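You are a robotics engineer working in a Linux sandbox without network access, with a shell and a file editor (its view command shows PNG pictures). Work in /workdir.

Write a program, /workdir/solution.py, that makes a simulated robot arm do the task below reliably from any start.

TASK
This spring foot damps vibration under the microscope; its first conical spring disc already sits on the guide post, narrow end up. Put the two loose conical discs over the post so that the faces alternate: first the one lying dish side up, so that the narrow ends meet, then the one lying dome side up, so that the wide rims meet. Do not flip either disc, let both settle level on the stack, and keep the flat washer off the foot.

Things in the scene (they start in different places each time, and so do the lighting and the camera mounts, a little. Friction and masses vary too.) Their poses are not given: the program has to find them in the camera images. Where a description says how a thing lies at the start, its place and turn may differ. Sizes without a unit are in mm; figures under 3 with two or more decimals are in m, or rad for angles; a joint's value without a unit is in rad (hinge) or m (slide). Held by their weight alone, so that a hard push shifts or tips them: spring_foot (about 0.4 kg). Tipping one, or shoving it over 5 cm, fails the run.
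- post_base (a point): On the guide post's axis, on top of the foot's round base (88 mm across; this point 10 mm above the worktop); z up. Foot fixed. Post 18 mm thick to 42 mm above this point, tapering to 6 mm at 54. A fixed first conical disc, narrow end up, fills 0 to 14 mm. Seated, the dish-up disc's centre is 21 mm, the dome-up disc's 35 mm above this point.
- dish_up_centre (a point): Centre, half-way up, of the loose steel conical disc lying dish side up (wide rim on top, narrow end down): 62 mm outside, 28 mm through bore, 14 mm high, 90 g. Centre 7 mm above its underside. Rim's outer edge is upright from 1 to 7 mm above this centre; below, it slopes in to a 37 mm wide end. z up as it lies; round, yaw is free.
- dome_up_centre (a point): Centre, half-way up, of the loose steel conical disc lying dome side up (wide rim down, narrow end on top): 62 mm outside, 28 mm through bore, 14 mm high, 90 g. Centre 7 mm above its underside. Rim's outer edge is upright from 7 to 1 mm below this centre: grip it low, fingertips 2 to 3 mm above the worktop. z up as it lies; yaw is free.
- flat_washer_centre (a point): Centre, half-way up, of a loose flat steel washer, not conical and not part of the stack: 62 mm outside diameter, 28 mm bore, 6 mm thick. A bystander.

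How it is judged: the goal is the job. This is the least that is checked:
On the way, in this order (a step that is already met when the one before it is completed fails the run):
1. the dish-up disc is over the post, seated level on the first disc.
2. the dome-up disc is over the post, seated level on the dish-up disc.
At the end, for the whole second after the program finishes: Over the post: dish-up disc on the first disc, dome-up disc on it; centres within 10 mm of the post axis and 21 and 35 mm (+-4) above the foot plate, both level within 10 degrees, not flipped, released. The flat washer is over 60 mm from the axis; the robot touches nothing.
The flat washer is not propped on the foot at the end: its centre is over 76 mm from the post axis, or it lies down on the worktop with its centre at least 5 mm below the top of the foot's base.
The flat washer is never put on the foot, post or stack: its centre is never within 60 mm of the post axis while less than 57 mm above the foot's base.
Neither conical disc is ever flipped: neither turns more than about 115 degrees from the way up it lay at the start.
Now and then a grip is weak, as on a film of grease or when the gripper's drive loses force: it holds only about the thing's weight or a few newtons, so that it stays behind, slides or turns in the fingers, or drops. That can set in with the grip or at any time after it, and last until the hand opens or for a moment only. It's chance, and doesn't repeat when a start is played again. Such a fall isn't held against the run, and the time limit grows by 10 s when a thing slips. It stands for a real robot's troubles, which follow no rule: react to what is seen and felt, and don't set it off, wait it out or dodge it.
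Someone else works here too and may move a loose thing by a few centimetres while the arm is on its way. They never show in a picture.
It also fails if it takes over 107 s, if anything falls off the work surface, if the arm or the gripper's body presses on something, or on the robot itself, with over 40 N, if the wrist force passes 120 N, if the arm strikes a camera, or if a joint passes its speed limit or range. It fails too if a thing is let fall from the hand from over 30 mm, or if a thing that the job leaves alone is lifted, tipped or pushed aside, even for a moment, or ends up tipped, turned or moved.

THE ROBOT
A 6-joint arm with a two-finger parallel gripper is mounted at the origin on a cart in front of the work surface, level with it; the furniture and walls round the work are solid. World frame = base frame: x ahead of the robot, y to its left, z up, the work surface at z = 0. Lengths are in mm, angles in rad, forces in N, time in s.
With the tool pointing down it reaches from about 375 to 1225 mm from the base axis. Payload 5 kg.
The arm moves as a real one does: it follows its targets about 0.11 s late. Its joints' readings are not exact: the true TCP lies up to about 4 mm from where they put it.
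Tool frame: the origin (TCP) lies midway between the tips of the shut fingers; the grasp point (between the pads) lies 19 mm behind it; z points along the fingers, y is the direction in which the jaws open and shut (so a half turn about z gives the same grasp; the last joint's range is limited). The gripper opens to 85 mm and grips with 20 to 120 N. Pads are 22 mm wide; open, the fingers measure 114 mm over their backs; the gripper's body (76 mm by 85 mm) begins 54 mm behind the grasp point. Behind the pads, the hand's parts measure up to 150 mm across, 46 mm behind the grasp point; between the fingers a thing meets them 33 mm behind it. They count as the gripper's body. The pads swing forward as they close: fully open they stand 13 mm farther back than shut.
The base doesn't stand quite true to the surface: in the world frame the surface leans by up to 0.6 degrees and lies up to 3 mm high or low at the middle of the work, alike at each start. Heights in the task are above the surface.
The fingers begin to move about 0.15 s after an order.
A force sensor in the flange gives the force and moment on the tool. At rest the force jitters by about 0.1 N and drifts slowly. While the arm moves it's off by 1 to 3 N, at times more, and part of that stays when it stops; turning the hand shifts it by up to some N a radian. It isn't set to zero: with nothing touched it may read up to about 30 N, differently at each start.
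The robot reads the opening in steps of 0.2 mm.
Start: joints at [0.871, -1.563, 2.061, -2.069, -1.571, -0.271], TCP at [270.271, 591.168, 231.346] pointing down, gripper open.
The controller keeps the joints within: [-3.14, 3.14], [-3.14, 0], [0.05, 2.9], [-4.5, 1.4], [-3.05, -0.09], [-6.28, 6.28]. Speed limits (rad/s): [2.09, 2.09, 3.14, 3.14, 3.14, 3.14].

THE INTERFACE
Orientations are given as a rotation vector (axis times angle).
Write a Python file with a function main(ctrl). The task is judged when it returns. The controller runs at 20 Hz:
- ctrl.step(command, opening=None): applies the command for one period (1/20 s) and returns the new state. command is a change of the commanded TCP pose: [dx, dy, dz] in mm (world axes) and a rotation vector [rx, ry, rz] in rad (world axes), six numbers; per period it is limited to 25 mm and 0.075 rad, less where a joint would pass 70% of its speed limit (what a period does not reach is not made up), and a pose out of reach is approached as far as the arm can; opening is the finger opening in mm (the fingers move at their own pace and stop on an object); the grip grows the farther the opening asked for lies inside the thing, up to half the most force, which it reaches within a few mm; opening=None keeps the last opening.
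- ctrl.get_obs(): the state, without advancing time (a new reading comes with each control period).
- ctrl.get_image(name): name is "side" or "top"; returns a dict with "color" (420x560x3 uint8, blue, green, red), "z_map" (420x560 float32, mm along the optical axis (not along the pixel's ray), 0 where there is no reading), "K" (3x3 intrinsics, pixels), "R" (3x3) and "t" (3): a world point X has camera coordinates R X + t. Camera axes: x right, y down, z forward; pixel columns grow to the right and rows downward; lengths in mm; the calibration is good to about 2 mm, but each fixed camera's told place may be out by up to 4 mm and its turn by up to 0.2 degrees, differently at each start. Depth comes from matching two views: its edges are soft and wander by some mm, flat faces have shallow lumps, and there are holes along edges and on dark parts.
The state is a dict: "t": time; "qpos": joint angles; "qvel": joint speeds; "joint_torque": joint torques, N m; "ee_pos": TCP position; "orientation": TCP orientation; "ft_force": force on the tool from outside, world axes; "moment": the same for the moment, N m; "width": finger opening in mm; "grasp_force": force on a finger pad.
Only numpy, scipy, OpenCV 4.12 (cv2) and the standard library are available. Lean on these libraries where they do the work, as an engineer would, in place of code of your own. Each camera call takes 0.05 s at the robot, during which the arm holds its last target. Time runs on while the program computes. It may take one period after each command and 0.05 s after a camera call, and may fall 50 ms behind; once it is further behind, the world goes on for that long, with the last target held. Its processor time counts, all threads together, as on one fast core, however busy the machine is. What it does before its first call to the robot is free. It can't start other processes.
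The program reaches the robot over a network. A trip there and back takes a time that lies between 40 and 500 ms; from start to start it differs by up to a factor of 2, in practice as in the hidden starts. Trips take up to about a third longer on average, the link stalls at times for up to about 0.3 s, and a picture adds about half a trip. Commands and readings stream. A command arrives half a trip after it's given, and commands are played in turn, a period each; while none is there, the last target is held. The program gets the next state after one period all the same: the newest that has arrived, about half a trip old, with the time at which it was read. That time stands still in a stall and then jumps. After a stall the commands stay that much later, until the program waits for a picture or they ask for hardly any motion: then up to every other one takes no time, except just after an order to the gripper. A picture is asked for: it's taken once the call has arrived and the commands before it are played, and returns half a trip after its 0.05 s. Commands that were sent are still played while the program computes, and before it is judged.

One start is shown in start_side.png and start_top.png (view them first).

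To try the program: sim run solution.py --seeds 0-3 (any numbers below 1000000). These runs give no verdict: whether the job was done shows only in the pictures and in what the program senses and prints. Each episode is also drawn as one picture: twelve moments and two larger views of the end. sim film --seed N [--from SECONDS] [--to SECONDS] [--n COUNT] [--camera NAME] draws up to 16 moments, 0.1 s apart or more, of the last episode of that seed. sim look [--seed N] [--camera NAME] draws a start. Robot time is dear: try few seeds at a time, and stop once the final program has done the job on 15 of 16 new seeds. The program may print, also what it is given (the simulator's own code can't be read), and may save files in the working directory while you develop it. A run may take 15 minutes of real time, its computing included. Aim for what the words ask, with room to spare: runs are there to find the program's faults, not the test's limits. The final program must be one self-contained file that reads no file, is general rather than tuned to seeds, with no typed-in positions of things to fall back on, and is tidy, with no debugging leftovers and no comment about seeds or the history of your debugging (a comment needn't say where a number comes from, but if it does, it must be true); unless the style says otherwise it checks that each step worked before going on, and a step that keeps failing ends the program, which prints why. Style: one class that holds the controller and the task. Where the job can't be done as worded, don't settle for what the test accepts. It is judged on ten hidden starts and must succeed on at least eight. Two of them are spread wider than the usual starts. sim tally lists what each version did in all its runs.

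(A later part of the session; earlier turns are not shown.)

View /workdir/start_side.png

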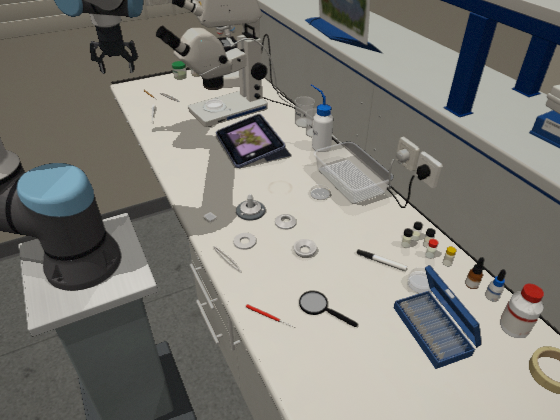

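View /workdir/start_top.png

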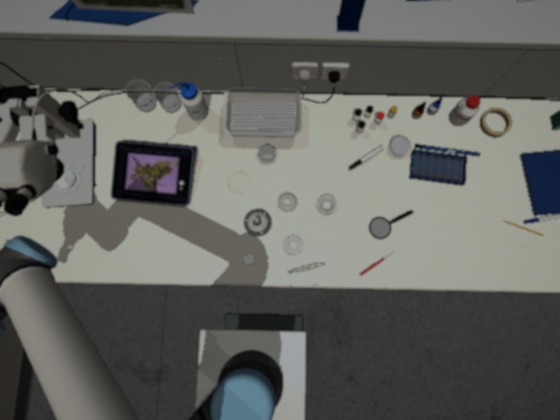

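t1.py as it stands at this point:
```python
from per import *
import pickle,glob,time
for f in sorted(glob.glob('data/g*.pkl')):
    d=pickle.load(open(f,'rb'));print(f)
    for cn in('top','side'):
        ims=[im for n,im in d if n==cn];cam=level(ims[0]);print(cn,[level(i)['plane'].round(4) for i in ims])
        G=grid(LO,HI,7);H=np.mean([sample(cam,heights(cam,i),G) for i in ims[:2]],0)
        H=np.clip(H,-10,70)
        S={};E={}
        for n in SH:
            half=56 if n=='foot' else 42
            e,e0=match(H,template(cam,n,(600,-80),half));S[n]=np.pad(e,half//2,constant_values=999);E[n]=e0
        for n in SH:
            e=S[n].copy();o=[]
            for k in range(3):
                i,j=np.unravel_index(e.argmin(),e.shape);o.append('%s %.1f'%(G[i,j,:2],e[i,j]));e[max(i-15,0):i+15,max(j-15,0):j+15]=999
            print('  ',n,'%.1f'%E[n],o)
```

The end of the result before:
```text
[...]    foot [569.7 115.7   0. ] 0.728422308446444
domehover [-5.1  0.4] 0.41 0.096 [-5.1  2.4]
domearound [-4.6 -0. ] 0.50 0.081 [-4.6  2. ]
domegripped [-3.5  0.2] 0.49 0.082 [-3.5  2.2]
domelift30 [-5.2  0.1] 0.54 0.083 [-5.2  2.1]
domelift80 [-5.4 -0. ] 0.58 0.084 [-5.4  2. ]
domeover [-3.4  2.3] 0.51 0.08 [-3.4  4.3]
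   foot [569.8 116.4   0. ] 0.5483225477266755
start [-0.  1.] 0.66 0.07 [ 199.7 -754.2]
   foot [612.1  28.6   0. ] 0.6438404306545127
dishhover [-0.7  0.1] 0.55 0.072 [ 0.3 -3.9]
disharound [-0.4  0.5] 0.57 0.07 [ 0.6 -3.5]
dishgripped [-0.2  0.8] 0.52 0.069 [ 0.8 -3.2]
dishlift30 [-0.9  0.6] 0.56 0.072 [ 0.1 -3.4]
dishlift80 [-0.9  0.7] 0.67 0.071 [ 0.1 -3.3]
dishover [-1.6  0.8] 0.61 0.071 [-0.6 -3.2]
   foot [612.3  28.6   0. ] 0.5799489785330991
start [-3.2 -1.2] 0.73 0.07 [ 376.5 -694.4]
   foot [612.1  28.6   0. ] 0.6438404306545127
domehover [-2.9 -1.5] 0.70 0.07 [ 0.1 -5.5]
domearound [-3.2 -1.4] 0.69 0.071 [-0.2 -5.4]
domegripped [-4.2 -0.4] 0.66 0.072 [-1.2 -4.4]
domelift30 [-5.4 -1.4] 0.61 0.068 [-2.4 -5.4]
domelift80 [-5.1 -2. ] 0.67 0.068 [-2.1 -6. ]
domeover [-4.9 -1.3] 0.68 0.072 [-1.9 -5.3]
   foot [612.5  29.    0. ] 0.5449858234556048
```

```bash
cd /workdir; cat > solution.py <<'E'
"""Stack two conical spring discs on the guide post of a spring foot.

Depth tells which thing is which, and colour edges tell exactly where it is. The held
disc and the post are measured in one picture, so that the errors of camera and arm
cancel. The worktop and the seat are found by touch.

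Positions are in the bench frame: the side camera's world, levelled so that the worktop
is z = 0. A thing's position is the centre of its underside. Units: mm, rad, N, s.
"""
import cv2
import numpy as np
from scipy.optimize import least_squares
from scipy.spatial import cKDTree
from scipy.spatial.transform import Rotation

# A shape is a list of outlines, (radius, height), revolved about its z axis.
DISH = [np.array([(14, 0), (18.5, 0), (31, 8), (31, 14), (26.5, 14), (14, 6), (14, 0)])]
DOME = [DISH[0] * (1, -1) + (0, 14)]
WASHER = [np.array([(14, 0), (31, 0), (31, 6), (14, 6), (14, 0)])]
FOOT = [np.array([(44, 0), (44, 10), (9, 10), (9, 52), (3, 64), (0, 64)]), DOME[0] + (0, 10)]
POST_TOP = 64

# seat: height of the seated underside; tips, rim: heights of the fingertips and of the
# gripped band above the underside.
DISCS = [dict(name="dish-up disc", shape=DISH, seat=24, tips=5.0, rim=11),
         dict(name="dome-up disc", shape=DOME, seat=38, tips=2.2, rim=4)]
STACKS = [FOOT + [d["shape"][0] + (0, d["seat"]) for d in DISCS[:n]] for n in range(3)]

AREA = np.array([(340.0, -500.0), (830.0, 340.0)])  # corners of the searched worktop
MAP_CELL, MAP_LEVEL = 2.0, 7.0                      # height maps: cell size, plane drawn on
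UNSEEN = 99.0                                       # height given to holes in the depth
EDGE_ZOOM, EDGE_BINS = 4, 12

OPEN, RELEASE, SQUEEZE = 85, 76, 50                 # finger openings
TIPS_OPEN, TIPS_HOLDING = 13.0, 5.0                 # fingertips behind the TCP
PARK = np.array([330.0, 400.0, 220.0])              # leaves both cameras a free view
TRAVEL_HEIGHT, CARRY_HEIGHT, CLEAR_HEIGHT = 120, 28, POST_TOP + 8
STANDOFF = 115                                      # nearer the post, carry above its top
LEAD, FINE_LEAD = 2.2, 0.7                          # limits on overshoot when feeling down
CONTACT = 4.0
ATTEMPTS = 4

UP = np.array([0.0, 0.0, 1.0])
LEVEL = Rotation.identity()


# ---------------------------------------------------------------- geometry

def unit(angle):
    return np.array([np.cos(angle), np.sin(angle), 0.0])


def flat(p):
    return np.array([p[0], p[1], 0.0])


def gap(a, b):
    """Horizontal distance."""
    return np.linalg.norm((a - b)[..., :2], axis=-1)


def hand_turn(yaw):
    """Tool pointing down, with the jaws opening along unit(yaw)."""
    return Rotation.from_euler("z", yaw - np.pi / 2) * Rotation.from_euler("y", np.pi)


def grid(low, high, z=MAP_LEVEL, cell=MAP_CELL):
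    x, y = np.meshgrid(*[np.arange(low[i], high[i] + cell / 2, cell) for i in (0, 1)], indexing="ij")
    return np.dstack([x, y, np.full_like(x, z)])


def cast(shape, eye, points):
    """Height at which each ray from eye through a point first meets the shape, or -inf."""
    slope = (points[..., :2] - eye[:2]) / (points[..., 2:] - eye[2])
    base = points[..., :2] - slope * points[..., 2:]
    ss, sb, bb = (slope * slope).sum(-1), (slope * base).sum(-1), (base * base).sum(-1)
    top = np.full(ss.shape, -np.inf)
    for outline in shape:
        for (r0, z0), (r1, z1) in zip(outline, outline[1:]):
            if z0 == z1:
                rr = bb + 2 * sb * z0 + ss * z0 * z0
                top[(rr >= min(r0, r1) ** 2) & (rr <= max(r0, r1) ** 2) & (top < z0)] = z0
                continue
            k = (r1 - r0) / (z1 - z0)
            r = r0 - k * z0
            a, b, c = ss - k * k, sb - r * k, bb - r * r
            with np.errstate(all="ignore"):
                root = np.sqrt(b * b - a * c)
                for z in ((root - b) / a, (-root - b) / a):
                    top = np.where((z >= min(z0, z1)) & (z <= max(z0, z1)) & (z > top), z, top)
    return top


# ---------------------------------------------------------------- depth

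def back_project(cam, depth):
    v, u = np.indices(depth.shape)
    rays = np.dstack([u, v, np.ones_like(u)]) @ np.linalg.inv(cam["K"]).T
    return (rays * depth[..., None] - cam["t"]) @ cam["R"]


def project(cam, points):
    p = (points @ cam["R"].T + cam["t"]) @ cam["K"].T
    return p[..., :2] / p[..., 2:]


def eye_of(cam):
    return -cam["t"] @ cam["R"]


def level_camera(image):
    """Fit the worktop's plane. Returns the camera in a frame where it is z = 0, and its lean."""
    points = back_project(image, image["z_map"]).reshape(-1, 3)[::3]
    points = points[((points[:, :2] > AREA[0]) & (points[:, :2] < AREA[1])).all(1) & (abs(points[:, 2]) < 25)]
    middle = flat(AREA.mean(0))
    design = flat(np.ones(2)) * (points - middle) + UP
    plane = np.median(points[:, 2]) * UP
    for tolerance in (10, 6, 5, 5):
        near = abs(points[:, 2] - design @ plane) < tolerance
        plane = np.linalg.lstsq(design[near], points[near, 2], rcond=None)[0]
    lean = Rotation.from_rotvec([plane[1], -plane[0], 0])
    shift = middle + plane[2] * UP - lean.apply(middle)
    return dict(K=image["K"], R=image["R"] @ lean.as_matrix(), t=image["t"] + image["R"] @ shift), lean


def height_map(cam, image, cells):
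    """Height of whatever the camera sees in the direction of each cell."""
    valid = (image["z_map"] > 0).astype(np.float32)
    height = back_project(cam, image["z_map"])[..., 2].astype(np.float32) * valid
    share = cv2.blur(valid, (3, 3))
    filled = np.where(share > 0.2, cv2.blur(height, (3, 3)) / np.maximum(share, 0.1), UNSEEN)
    height = np.clip(np.where(valid > 0, height, filled), -10, UNSEEN).astype(np.float32)
    return cv2.remap(height, project(cam, cells).astype(np.float32), None, cv2.INTER_LINEAR,
                     borderValue=UNSEEN)


def render(cam, shape, pos, cells, turn=LEVEL):
    """The height map that a shape alone on the worktop would give."""
    rot = turn.as_matrix()
    eye = eye_of(cam)
    own_eye, own_cells = (eye - pos) @ rot, (cells - pos) @ rot
    along = (cast(shape, own_eye, own_cells) - own_eye[2]) / (own_cells[..., 2] - own_eye[2])
    height = np.maximum(eye[2] + along * (cells[..., 2] - eye[2]), 0)
    return cv2.GaussianBlur(height.astype(np.float32), (0, 0), 3 / MAP_CELL)


def misfit_map(cam, heights, shape, around, ceiling=None):
    """Mean squared height error of a shape put in each cell. What is above ceiling is left out."""
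    radius = max(outline[:, 0].max() for outline in shape) + 11
    half = int(radius / MAP_CELL)
    cells = grid(around[:2] - half * MAP_CELL, around[:2] + half * MAP_CELL)
    model = render(cam, shape, flat(around), cells)
    mask = (gap(cells, around) <= radius).astype(np.float32)
    use = np.ones_like(heights)
    if ceiling is not None:
        use = cv2.erode((heights < ceiling).astype(np.float32), np.ones((5, 5)))

    def total(values, kernel):
        return cv2.filter2D(use * values, cv2.CV_32F, mask * kernel, borderType=cv2.BORDER_REPLICATE)

    count = np.maximum(total(1, 1), 1)
    mean = (total(heights, 1) - total(1, model)) / count
    square = (total(heights ** 2, 1) - 2 * total(heights, model) + total(1, model ** 2)) / count
    return np.where(count > 0.35 * mask.sum(), square - 0.7 * mean ** 2, 1e4).astype(np.float32)


def best_cell(cells, cost):
    index = np.unravel_index(cost.argmin(), cost.shape)
    return flat(cells[index]), cost[index]


# ---------------------------------------------------------------- colour edges

def edge_maps(cam, image, pos, half=34):
    """Nearness to a colour edge around pos, one map per edge direction, and the maps' corner."""
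    centre = np.round(project(cam, pos))
    patch = cv2.getRectSubPix(image["color"], (2 * half + 1,) * 2, tuple(centre)).astype(np.float32)
    patch = cv2.resize(20 * np.sqrt(patch), None, fx=EDGE_ZOOM, fy=EDGE_ZOOM, interpolation=cv2.INTER_CUBIC)
    patch = cv2.GaussianBlur(patch, (0, 0), 0.4 * EDGE_ZOOM)
    gx, gy = cv2.Sobel(patch, -1, 1, 0, scale=25), cv2.Sobel(patch, -1, 0, 1, scale=25)
    channel = np.hypot(gx, gy).argmax(2)[..., None]
    gx, gy = (np.take_along_axis(g, channel, 2)[..., 0] for g in (gx, gy))
    angle = np.arctan2(gy, gx)
    facing = [abs(np.cos(angle - b * np.pi / EDGE_BINS)) > np.cos(0.35) for b in range(EDGE_BINS)]
    maps = np.zeros((EDGE_BINS,) + angle.shape, np.float32)
    for strength in (125, 300, 750):
        edges = cv2.Canny(gx.astype(np.int16), gy.astype(np.int16), strength, strength, L2gradient=True) > 0
        for b in range(EDGE_BINS):
            pixels = cv2.distanceTransform(np.uint8(~(edges & facing[b])), cv2.DIST_L2, 5) / EDGE_ZOOM
            maps[b] += np.exp(-0.5 * (np.minimum(pixels, 3) / 0.45) ** 2) / 3
    return maps, centre - half


def model_edges(shape, eye, hidden_by):
    """Points on a shape's visible edges, their tangents, and weights that favour the silhouette."""
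    points, tangents = [], []
    across = np.cross(UP, eye) / np.hypot(*eye[:2])
    for outline in shape:
        for r, z in np.unique(outline[outline[:, 0] > 10], axis=0):
            a = np.linspace(0, 2 * np.pi, int(2.5 * r), endpoint=False)
            points.append(np.c_[r * np.cos(a), r * np.sin(a), np.full_like(a, z)])
            tangents.append(np.c_[-np.sin(a), np.cos(a), np.zeros_like(a)])
        for (r0, z0), (r1, z1) in zip(outline, outline[1:]):
            if max(r0, r1) < 10 and z0 != z1:  # the flanks of the post
                for side in (across, -across):
                    a, b = r0 * side + z0 * UP, r1 * side + z1 * UP
                    points.append(np.linspace(a, b, int(abs(z1 - z0) / 2.5)))
                    tangents.append(np.tile((b - a) / np.linalg.norm(b - a), (len(points[-1]), 1)))
    points, tangents = np.vstack(points), np.vstack(tangents)
    visible = cast(hidden_by, eye, points) < points[:, 2] + 0.7
    points, tangents = points[visible], tangents[visible]
    aside = np.cross(tangents, points - eye)
    aside *= 0.5 / np.linalg.norm(aside, axis=1, keepdims=True)
    silhouette = np.isinf(cast(hidden_by, eye, points + aside)) | np.isinf(cast(hidden_by, eye, points - aside))
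    return points, tangents, np.where(silhouette, 1.0, 0.3)


def edge_scores(cam, edges, shape, pos, reach, turn=LEVEL, hidden_by=None):
    """Positions within reach of pos, and how well (0 to 1) the shape's edges match at each."""
    maps, corner = edges
    points, tangents, weights = model_edges(shape, turn.inv().apply(eye_of(cam) - pos), hidden_by or shape)
    pixels = project(cam, turn.apply(points) + pos)
    along = project(cam, turn.apply(points + tangents) + pos) - pixels
    bins = np.round((np.arctan2(along[:, 1], along[:, 0]) / np.pi + 0.5) * EDGE_BINS).astype(int) % EDGE_BINS
    weights = weights * np.linalg.norm(along, axis=1)
    places = grid(pos[:2] - reach, pos[:2] + reach, pos[2], 0.5).reshape(-1, 3)
    shifted = pixels + (project(cam, places) - project(cam, pos))[:, None]
    index = np.clip(((shifted - corner + 0.5) * EDGE_ZOOM).astype(int), 0, maps.shape[1] - 1)
    return places, maps[bins, index[..., 1], index[..., 0]] @ weights / weights.sum()


def peak(places, scores):
    weights = np.maximum(scores - 0.9 * scores.max(), 0) * (gap(places, places[scores.argmax()]) < 2.5) + 1e-12
    return weights @ places / weights.sum()


def refine(cam, image, shape, pos, hidden_by=None):
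    return peak(*edge_scores(cam, edge_maps(cam, image, pos), shape, pos, 8, hidden_by=hidden_by))


# ---------------------------------------------------------------- robot and task

class SpringStacker:
    def __init__(self, ctrl):
        self.ctrl = ctrl
        self.cells = grid(*AREA)
        self.state = ctrl.get_obs()
        self.target = np.array(self.state["ee_pos"])  # commanded pose, robot frame
        self.target_turn = Rotation.from_rotvec(self.state["orientation"])
        self.lean, self.origin = LEVEL, np.zeros(3)   # the bench frame in the robot's frame
        self.touched_at = None                        # where the worktop was last felt
        self.cams, self.maps, self.images = {}, {}, {}
        self.foot = None
        self.stacked = 0                              # discs seen on the post
        self.obstacles = None
        self.yaw = 0.0
        self.hold = np.zeros(3)                       # from the TCP to the held disc

    def say(self, text):
        print(f"{self.state['t']:5.1f} s  {text}")

    # ------------------------------------------------------------ motion

    def to_bench(self, p):
        return self.lean.inv().apply(p - self.origin)

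    def tcp(self):
        return self.to_bench(self.state["ee_pos"])

    def goal(self):
        return self.to_bench(self.target)

    def step(self, shift=(0, 0, 0), turn=(0, 0, 0), opening=None):
        self.state = self.ctrl.step(np.r_[shift, turn].astype(float), opening)
        self.target = self.target + shift
        self.target_turn = Rotation.from_rotvec(turn) * self.target_turn

    def wait(self, periods, opening=None):
        for _ in range(periods):
            self.step(opening=opening)

    def move(self, pos, turn=None, speed=400, carrying=False):
        """Straight move with a smooth start and stop. When carrying, a lost disc ends it."""
        shift = self.lean.apply(pos) + self.origin - self.target
        spin = np.zeros(3) if turn is None else (self.lean * turn * self.target_turn.inv()).as_rotvec()
        length = np.linalg.norm(shift)
        periods = int(max(10 * np.pi * length / speed, 1.2 * np.sqrt(length), np.linalg.norm(spin) / 0.032)) + 2
        for share in np.diff(-np.cos(np.linspace(0, np.pi, periods + 1)) / 2):
            if carrying and not self.holding():
                return False
            self.step(share * shift, share * spin)
        return True

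    def rise(self, height, **options):
        goal = self.goal()
        return self.move(goal + max(height - goal[2], 0) * UP, **options)

    def settle(self):
        """Wait until the arm is at its target; failing that, take where it is for the target."""
        for _ in range(50):
            self.step()
            if np.linalg.norm(self.state["ee_pos"] - self.target) < 0.25:
                return
        self.target = np.array(self.state["ee_pos"])

    def feel_down(self, stages, carrying=False, axis=UP):
        """Go down through (TCP height, lead) stages until something is felt.

        The target never runs more than lead ahead of the last reading, which bounds the
        force however late the readings are. Returns the force felt and the height at
        which it set in, with the arm eased back to there, or None if there was none.
        """
        self.settle()
        rest = np.array(self.state["ft_force"])
        for height, lead in stages:
            for _ in range(400):
                force, now = self.state["ft_force"] - rest, self.tcp()
                if np.linalg.norm(force) > CONTACT:
                    self.step(self.lean.apply(axis) * (now[2] - self.goal()[2]))
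                    return force, now[2]
                if carrying and not self.holding():
                    return None
                left, ahead = self.goal()[2] - height, now[2] - self.goal()[2]
                if left < 0.01 and (ahead < 0.2 or height > stages[-1][0]):
                    break
                self.step(-self.lean.apply(axis) * np.clip(min(left, lead - ahead), 0, lead / 6))
                rest += 0.02 * force
        return None

    def holding(self):
        return 55 < self.state["width"] < 66

    def let_go(self):
        self.wait(4, RELEASE)
        for _ in range(40):
            if self.state["width"] > RELEASE - 2:
                return
            self.step()
        raise RuntimeError("the gripper does not open")

    def park(self):
        self.rise(TRAVEL_HEIGHT)
        self.wait(1, OPEN)
        self.move(PARK, hand_turn(self.yaw))

    # ------------------------------------------------------------ seeing

    def look(self, name="side"):
        image = self.ctrl.get_image(name)
        self.state = self.ctrl.get_obs()
        return image

    def calibrate(self):
        """Level both cameras and make them agree on the foot. The arm trusts both alike."""
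        leans, feet = [], {}
        for name, frames in self.images.items():
            cam, lean = level_camera(frames[0])
            heights = np.mean([height_map(cam, frame, self.cells) for frame in frames], 0)
            rough = best_cell(self.cells, misfit_map(cam, heights, FOOT, AREA.mean(0)))[0]
            self.cams[name], feet[name] = cam, refine(cam, frames[0], FOOT, rough)
            leans.append(lean)
        disagreement = feet["top"] - feet["side"]
        if np.linalg.norm(disagreement) > 25:
            raise RuntimeError("the cameras do not agree on where the foot is")
        self.cams["top"]["t"] = self.cams["top"]["t"] + self.cams["top"]["R"] @ disagreement
        self.lean = Rotation.concatenate(leans).mean()
        middle = flat(AREA.mean(0))
        self.origin = middle - self.lean.apply(middle) + disagreement / 2
        self.foot = feet["side"]

    def misfit(self, shape, around):
        """Misfit in both cameras, whose depth edges may wander a little apart."""
        side, top = (misfit_map(self.cams[n], self.maps[n], shape, around) for n in ("side", "top"))
        return (side + cv2.erode(top, np.ones((5, 5)))) / 2

    def survey(self):
        """With the arm out of the way: map the worktop, find the foot and count its discs."""
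        self.images = {name: [self.look(name) for _ in range(2)] for name in ("side", "top")}
        if not self.cams:
            self.calibrate()
        self.maps = {name: np.mean([height_map(self.cams[name], f, self.cells) for f in frames], 0)
                     for name, frames in self.images.items()}
        far = 1e4 * (gap(self.cells, self.foot) > 70)
        fits = [best_cell(self.cells, self.misfit(stack, self.foot) + far) for stack in STACKS]
        self.stacked = int(np.argmin([cost for _, cost in fits]))
        rough, cost = fits[self.stacked]
        if cost > 150:
            raise RuntimeError("the foot is not to be seen")
        self.foot = refine(self.cams["side"], self.images["side"][-1], FOOT, rough, STACKS[self.stacked])
        self.say(f"DBG foot {self.foot.round(1)} {[round(float(c), 1) for _, c in fits]}")
        self.map_obstacles()

    def map_obstacles(self):
        """Points on everything that stands on the worktop."""
        side, top = (cv2.GaussianBlur(self.maps[name], (0, 0), 1.5) for name in ("side", "top"))
        height = np.where(top < 8, (top + np.minimum(side, top + 6)) / 2, top)
        solid = height > 3
        cells, height = self.cells[solid], height[solid]
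        eye = eye_of(self.cams["top"])
        self.obstacles = cells + (eye - cells) * ((height - MAP_LEVEL) / (eye[2] - MAP_LEVEL))[:, None]

    def clearance(self, points, disc_pos, above=0):
        """Distance from points to the nearest thing higher than above, other than the disc."""
        others = self.obstacles[(gap(self.obstacles, disc_pos) > 39) & (self.obstacles[:, 2] > above)]
        return cKDTree(others[:, :2]).query(points[..., :2], distance_upper_bound=100)[0]

    def find_lying(self, disc):
        """Position of the disc if it lies flat on the worktop, else None."""
        middle = AREA.mean(0)
        rivals = [cv2.erode(self.misfit(shape, middle), np.ones((5, 5)))
                  for shape in (DISH, DOME, WASHER) if shape is not disc["shape"]]
        own = self.misfit(disc["shape"], middle)
        rough, cost = best_cell(self.cells, np.where(own < np.minimum(*rivals), own, 1e4))
        self.say(f"DBG lying {rough} {cost:.1f} rival {np.minimum(*rivals)[own == cost]}")
        if cost > 8:
            return None
        return refine(self.cams["side"], self.images["side"][-1], disc["shape"], rough)

    def fit_pose(self, disc, pos, behind):
        """Fit position and tilt to the height maps; behind holds the maps without the disc."""
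        window = tuple(slice(max(i - 40, 0), i + 41) for i in np.round((pos[:2] - AREA[0]) / MAP_CELL).astype(int))

        def pose(x):
            return pos + x[:3], Rotation.from_rotvec([x[3] / 31, x[4] / 31, 0])

        def errors(x):
            at, turn = pose(x)
            return np.concatenate([
                (np.maximum(render(cam, disc["shape"], at, self.cells[window], turn), behind[name][window])
                 - self.maps[name][window]).ravel() for name, cam in self.cams.items()])

        def slopes(x):
            return np.column_stack([(errors(x + d) - errors(x - d)) / 2 for d in np.eye(5)])

        fit = least_squares(errors, np.zeros(5), slopes, loss="soft_l1", f_scale=4, max_nfev=8, ftol=2e-3, x_scale=10)
        return pose(fit.x)

    def stack_maps(self, count):
        return {name: render(cam, STACKS[count], self.foot, self.cells) for name, cam in self.cams.items()}

    def is_seated(self, index):
        if self.stacked <= index:
            return False
        disc = DISCS[index]
        pos, turn = self.fit_pose(disc, self.foot + disc["seat"] * UP, self.stack_maps(index))
        off, high, tilt = gap(pos, self.foot), pos[2] - disc["seat"], np.degrees(turn.magnitude())
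        self.say(f"{disc['name']} on the post: {off:.1f} mm off the axis, {high:+.1f} mm high, {tilt:.0f} degrees")
        return off < 10 and abs(high) < 4 and tilt < 10

    def maps_without(self, disc, pos, turn):
        return {name: np.where(render(cam, disc["shape"], pos, self.cells, turn) > 0.2, 0, self.maps[name])
                for name, cam in self.cams.items()}

    def find_fallen(self, index, before):
        """Pose of a disc that came to rest on something: it is what was not there before."""
        stack = self.stack_maps(index)
        behind = {name: np.maximum(before[name], stack[name]) for name in self.cams}
        new = np.minimum(*[cv2.blur(np.clip(self.maps[name] - behind[name], -5, 15), (25, 25)) for name in self.cams])
        rough, loss = best_cell(self.cells, -new)
        if -loss < 2.5:
            return None
        height = np.percentile(self.maps["top"][gap(self.cells, rough) < 28], 60)
        return self.fit_pose(DISCS[index], rough + max(height - 11, 0) * UP, behind)

    def find_near(self, image, shape, pos, ceiling):
        """Look for a shape around pos, past the hand. Returns a rough position and its misfit."""
        cam = self.cams["side"]
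        cells = grid(pos[:2] - 110, pos[:2] + 110)
        cost = misfit_map(cam, height_map(cam, image, cells), shape, pos, ceiling)
        return best_cell(cells, cost + 1e4 * (gap(cells, pos) > 55))

    def check_hold(self, disc, image, free_reach):
        """Measure the held disc again; False if it has slid or turned in the fingers.

        It may have been pushed by up to free_reach along the jaws as they closed.
        """
        cam, jaws = self.cams["side"], unit(self.yaw)
        expected = self.tcp() + self.hold
        edges = edge_maps(cam, image, expected)
        places, scores = edge_scores(cam, edges, disc["shape"], expected, 14)
        shift = places - expected
        near = (abs(shift @ jaws) < 4 + free_reach) & (abs(shift @ np.cross(UP, jaws)) < 4)
        rival = scores[~near].max()
        for angle in (-0.6, -0.45, -0.3, 0.3, 0.45, 0.6):
            turn = Rotation.from_rotvec(angle * jaws)
            turned = expected + disc["rim"] * (UP - turn.apply(UP))
            rival = max(rival, edge_scores(cam, edges, disc["shape"], turned, 8, turn)[1].max())
        found = peak(places[near], scores[near])
        self.say(f"DBG hold {scores[near].max():.2f} rival {rival:.2f} u {(found - expected) @ jaws:.1f} v {(found - expected) @ np.cross(UP, jaws):.1f} w {self.state['width']:.1f} f {self.state['grasp_force']:.0f}")
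        if not self.holding() or scores[near].max() < max(0.92 * rival, 0.25):
            return False
        self.hold = found - self.tcp()
        return True

    # ------------------------------------------------------------ picking

    def choose_yaw(self, pos, turn):
        """Jaws across the side camera's view, or as nearly so as the neighbours allow."""
        view = pos - eye_of(self.cams["side"])
        across = np.arctan2(view[1], view[0]) - np.pi / 2
        fingers = np.array([(s * a, b, 0) for s in (-1, 1) for a in (44, 50, 57) for b in (-12, 0, 12)])
        knuckles = np.array([(s * a, b, 0) for s in (-1, 1) for a in (45, 60, 75) for b in (-20, 0, 20)])
        offsets = np.radians(np.arange(-65, 66, 5))
        spins = [turn * Rotation.from_euler("z", across + offset) for offset in offsets]
        room = np.minimum(*[
            self.clearance(np.array([spin.apply(part) for spin in spins]) + pos, pos, pos[2] + above).min(1)
            for part, above in ((fingers, 0), (knuckles, 30))])
        best = np.argmax(np.minimum(room, 16) - 5 * abs(offsets))
        self.say(f"DBG yaw {np.degrees(offsets[best]):.0f} room {room[best]:.0f}")
        return across + offsets[best]

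    def reach_lying(self, disc, pos):
        """Bring the open fingers round a disc on the worktop, feeling for its height."""
        doubt = 8 if self.touched_at is None else 1 + gap(pos, self.touched_at) / 150
        self.move(pos + (18 + doubt - TIPS_OPEN) * UP, speed=250)
        seen, cost = self.find_near(self.look(), disc["shape"], pos, 19)
        self.say(f"DBG hover {(seen - pos).round(1)} {cost:.1f}")
        if gap(seen, pos) > 9 or cost > 14:
            self.say(f"the {disc['name']} is no longer where it was seen")
            return False
        grip = pos + (disc["tips"] - TIPS_HOLDING) * UP
        if self.touched_at is not None and gap(pos, self.touched_at) < 40:
            return self.feel_down([(grip[2], LEAD)]) is None
        felt = self.feel_down([(doubt - TIPS_OPEN, LEAD), (-doubt - 2 - TIPS_OPEN, FINE_LEAD)])
        if felt is None or felt[1] + TIPS_OPEN > doubt + 1.5:
            self.say("the fingers did not come down on the worktop")
            return False
        self.say(f"DBG touch {felt[1] + TIPS_OPEN:.1f}")
        self.origin = self.origin + (felt[1] + TIPS_OPEN) * UP
        self.touched_at = pos
        self.move(grip)
        return True

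    def reach_propped(self, disc, pos, turn):
        """Bring the open fingers round a disc that rests on something, along its own axis."""
        axis = turn.apply(UP)
        grip = pos + (disc["tips"] - TIPS_HOLDING) * axis
        self.move(grip + 60 * axis, turn * hand_turn(self.yaw), speed=250)
        self.move(grip + 12 * axis, speed=150)
        felt = self.feel_down([(grip[2], LEAD)], axis=axis)
        if felt is not None:
            self.move(self.goal() + 6 * axis)
        return felt is None

    def pick(self, disc, pos, turn):
        """Grip the disc and lift it. True once it is seen to sit properly in the fingers."""
        self.yaw = self.choose_yaw(pos, turn)
        self.wait(1, OPEN)
        self.rise(TRAVEL_HEIGHT)
        self.move(flat(pos) + TRAVEL_HEIGHT * UP, hand_turn(self.yaw))
        lying = pos[2] == 0
        if not (self.reach_lying(disc, pos) if lying else self.reach_propped(disc, pos, turn)):
            return False
        for opening in np.linspace(OPEN - 10, SQUEEZE, 10):
            self.step(opening=opening)
        for _ in range(25):
            self.step()
            if self.state["grasp_force"] > 45:
                break
        self.wait(2)
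        if not self.holding():
            self.say(f"the fingers missed the {disc['name']}")
            return False
        self.hold = (-self.tcp()[2] if lying else TIPS_HOLDING - disc["tips"]) * UP
        height = CARRY_HEIGHT if lying and gap(pos, self.foot) > STANDOFF else CLEAR_HEIGHT + 20 * (not lying)
        self.rise(height - self.hold[2], speed=120)
        self.move(self.goal(), hand_turn(self.yaw))
        self.wait(5)
        if not self.check_hold(disc, self.look(), free_reach=8):
            self.say(f"the {disc['name']} slipped as it was lifted")
            return False
        # The jaws centre the disc, so what offset is seen along them is the camera's error.
        error = (self.hold @ unit(self.yaw)) * unit(self.yaw)
        self.origin, self.hold = self.origin - error, self.hold - error
        return True

    def put_down(self, origin):
        """Set a badly held disc on the nearest free spot to where it came from."""
        spots = self.cells[::4, ::4].reshape(-1, 3)
        spots = spots[gap(spots, origin) < 150]
        crowding = np.maximum(60 - self.clearance(spots, origin), 0) + np.maximum(100 - gap(spots, self.foot), 0)
        spot = flat(spots[np.argmin(10 * crowding + gap(spots, origin))])
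        if gap(spot, self.goal()) > 10:
            self.rise(CLEAR_HEIGHT + 15, speed=150)
        if self.move(spot + self.goal()[2] * UP, speed=250, carrying=True):
            self.move(spot + (18 - self.hold[2]) * UP, speed=100, carrying=True)
            self.feel_down([(-self.hold[2], LEAD)], carrying=True)

    # ------------------------------------------------------------ placing

    def carry(self, origin):
        """Carry the disc low and over free worktop to the foot, then up and over the post."""
        if gap(origin, self.foot) > STANDOFF:
            bearing = np.arctan2(*(origin - self.foot)[1::-1])
            offsets = np.radians(np.arange(-50, 51, 10))
            stops = np.array([self.foot + STANDOFF * unit(bearing + offset) for offset in offsets])
            routes = np.linspace(flat(origin), stops, 20)
            risk = sum(weight * np.maximum(reach - self.clearance(routes, origin, above), 0).mean(0)
                       for above, reach, weight in ((0, 45, 1), (20, 60, 10)))
            stop = stops[np.argmin(risk + 0.05 * gap(stops, origin))]
            if not self.move(stop + CARRY_HEIGHT * UP - self.hold, speed=220, carrying=True):
                return False
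        return (self.rise(CLEAR_HEIGHT - self.hold[2], speed=150, carrying=True)
                and self.move(self.foot + CLEAR_HEIGHT * UP - self.hold, speed=180, carrying=True))

    def align(self, index):
        """Measure the disc and the post in one picture, and bring the one over the other."""
        for _ in range(ATTEMPTS):
            self.wait(5)
            image = self.look()
            if not self.check_hold(DISCS[index], image, free_reach=0):
                return False
            rough, cost = self.find_near(image, STACKS[index], self.foot, CLEAR_HEIGHT - 4)
            if cost > 60:
                return False
            start = self.foot if gap(rough, self.foot) < 7 else rough
            foot = refine(self.cams["side"], image, FOOT, start, STACKS[index])
            self.say(f"DBG foot moved {(foot - self.foot).round(1)} {cost:.1f}")
            self.foot = foot
            over = self.foot + CLEAR_HEIGHT * UP - self.hold
            if gap(over, self.goal()) < 8:
                return self.move(over - 6 * UP, carrying=True)
            self.move(over, speed=150, carrying=True)
        return False

    def lower(self, disc):
        """Lower the disc to its seat, giving way sideways if it catches on the post."""
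        seat = disc["seat"] - self.hold[2]
        for _ in range(ATTEMPTS):
            felt = self.feel_down([(seat + 2, LEAD), (seat - 3, FINE_LEAD)], carrying=True)
            if felt is None:
                return self.holding()
            force, height = felt
            self.say(f"DBG seat {height - seat:.1f} {force.round(1)}")
            if height - seat < 5 or height + self.hold[2] < 38:
                return True
            self.say(f"the {disc['name']} caught on the post")
            self.move(self.goal() + 3 * UP + 3 * flat(force) / max(np.linalg.norm(force[:2]), 1))
        return False

    # ------------------------------------------------------------ the job

    def transfer(self, index, pos, turn):
        """One try at bringing a disc to its seat. Ends with the hand empty and parked."""
        disc = DISCS[index]
        picked = self.pick(disc, pos, turn)
        placed = picked and self.carry(pos) and self.align(index) and self.lower(disc)
        if picked and not placed:
            self.say(f"the {disc['name']} " + ("could not be lined up" if self.holding() else "was lost on the way"))
        if not placed and self.holding():
            self.put_down(pos)
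        self.let_go()
        self.park()

    def install(self, index):
        disc = DISCS[index]
        before = None
        for _ in range(ATTEMPTS + 1):
            pos = self.find_lying(disc)
            if pos is not None:
                pose = pos, LEVEL
            else:
                pose = self.find_fallen(index, before) if before else None
            if pose is None:
                self.say(f"the {disc['name']} is not to be seen")
            else:
                before = self.maps_without(disc, *pose)
                self.transfer(index, *pose)
            self.survey()
            if self.is_seated(index):
                return
            if self.stacked < index:
                raise RuntimeError("a disc that was seated has left the post")
        raise RuntimeError(f"the {disc['name']} is not seated after {ATTEMPTS + 1} tries")

    def run(self):
        try:
            self.survey()
            for index in range(len(DISCS)):
                self.install(index)
            self.say("done: both discs are seated")
        except RuntimeError as reason:
            self.say(f"stopped: {reason}")


def main(ctrl):
    SpringStacker(ctrl).run()
E
cat > mkdev.sh <<'E'
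# dev copy that also records pictures and states
cat solution.py > dev.py; cat >> dev.py <<'F'

import pickle, os
def main(ctrl):
    s=SpringStacker(ctrl); pics=[]; log=[]
    look,step=s.look,s.step
    def l(name="side"):
        im=look(name); pics.append((name,im,s.state,s.tcp(),s.hold.copy(),s.yaw)); return im
    def st(*a,**k):
        step(*a,**k); o=s.state; log.append(np.r_[o['t'],s.goal(),s.tcp(),o['ft_force'],o['width'],o['grasp_force']])
    s.look,s.step=l,st
    if 'hook' in globals(): hook(s)
    try: s.run()
    finally:
        f='/workdir/data/r%d.pkl'%os.getpid(); print(f); pickle.dump((np.array(log),pics,s.cams),open(f,'wb'))
F
[ -n "$1" ] && cat $1 >> dev.py; true
E
cat > t4.py <<'E'
import pickle,glob,time,numpy as np,cv2
from solution import *
class C:
    def __init__(s,d): s.d={n:[im for k,im in d if k==n] for n in('top','side')}
    def get_obs(s): return dict(t=0,ee_pos=np.zeros(3),orientation=np.zeros(3))
    def get_image(s,n): return s.d[n].pop(0)
ms=[]
for f in sorted(glob.glob('data/g*.pkl')):
    s=SpringStacker(C(pickle.load(open(f,'rb'))));t=time.process_time();s.survey();print(time.process_time()-t)
    for d in DISCS:
        t=time.process_time();p=s.find_lying(d);s.choose_yaw(p,LEVEL);print(p,time.process_time()-t)
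        t=time.process_time();q,r=s.fit_pose(d,p+[5,5,5],{n:0*m for n,m in s.maps.items()});print(q-p,r.magnitude()*57,time.process_time()-t)
    m=np.zeros(s.cells.shape[:2],np.uint8);ij=np.clip(((s.obstacles[:,:2]-AREA[0])/2).round().astype(int),0,np.array(m.shape)-1);m[ij[:,0],ij[:,1]]=np.clip(100+s.obstacles[:,2]*3,0,255);ms.append(m[::-1,::-1])
cv2.imwrite('m.png',cv2.resize(np.vstack([np.hstack(ms[:2]),np.hstack(ms[2:])]),None,fx=1.5,fy=1.5))
E
OMP_NUM_THREADS=1 python3 t4.py
```

View /workdir/m.png

```text
Traceback (most recent call last):
  File "/workdir/t4.py", line 9, in <module>
    s=SpringStacker(C(pickle.load(open(f,'rb'))));t=time.process_time();s.survey();print(time.process_time()-t)
                                                                        ~~~~~~~~^^
  File "/workdir/solution.py", line 380, in survey
    self.calibrate()
    ~~~~~~~~~~~~~~^^
  File "/workdir/solution.py", line 359, in calibrate
    rough = best_cell(self.cells, misfit_map(cam, heights, FOOT, AREA.mean(0)))[0]
                                  ~~~~~~~~~~^^^^^^^^^^^^^^^^^^^^^^^^^^^^^^^^^^
  File "/workdir/solution.py", line 153, in misfit_map
    mask = (gap(cells, around) <= radius).astype(np.float32)
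            ~~~^^^^^^^^^^^^^^^
  File "/workdir/solution.py", line 59, in gap
    return np.linalg.norm((a - b)[..., :2], axis=-1)
                           ~~^~~
ValueError: operands could not be broadcast together with shapes (55,55,3) (2,)
```

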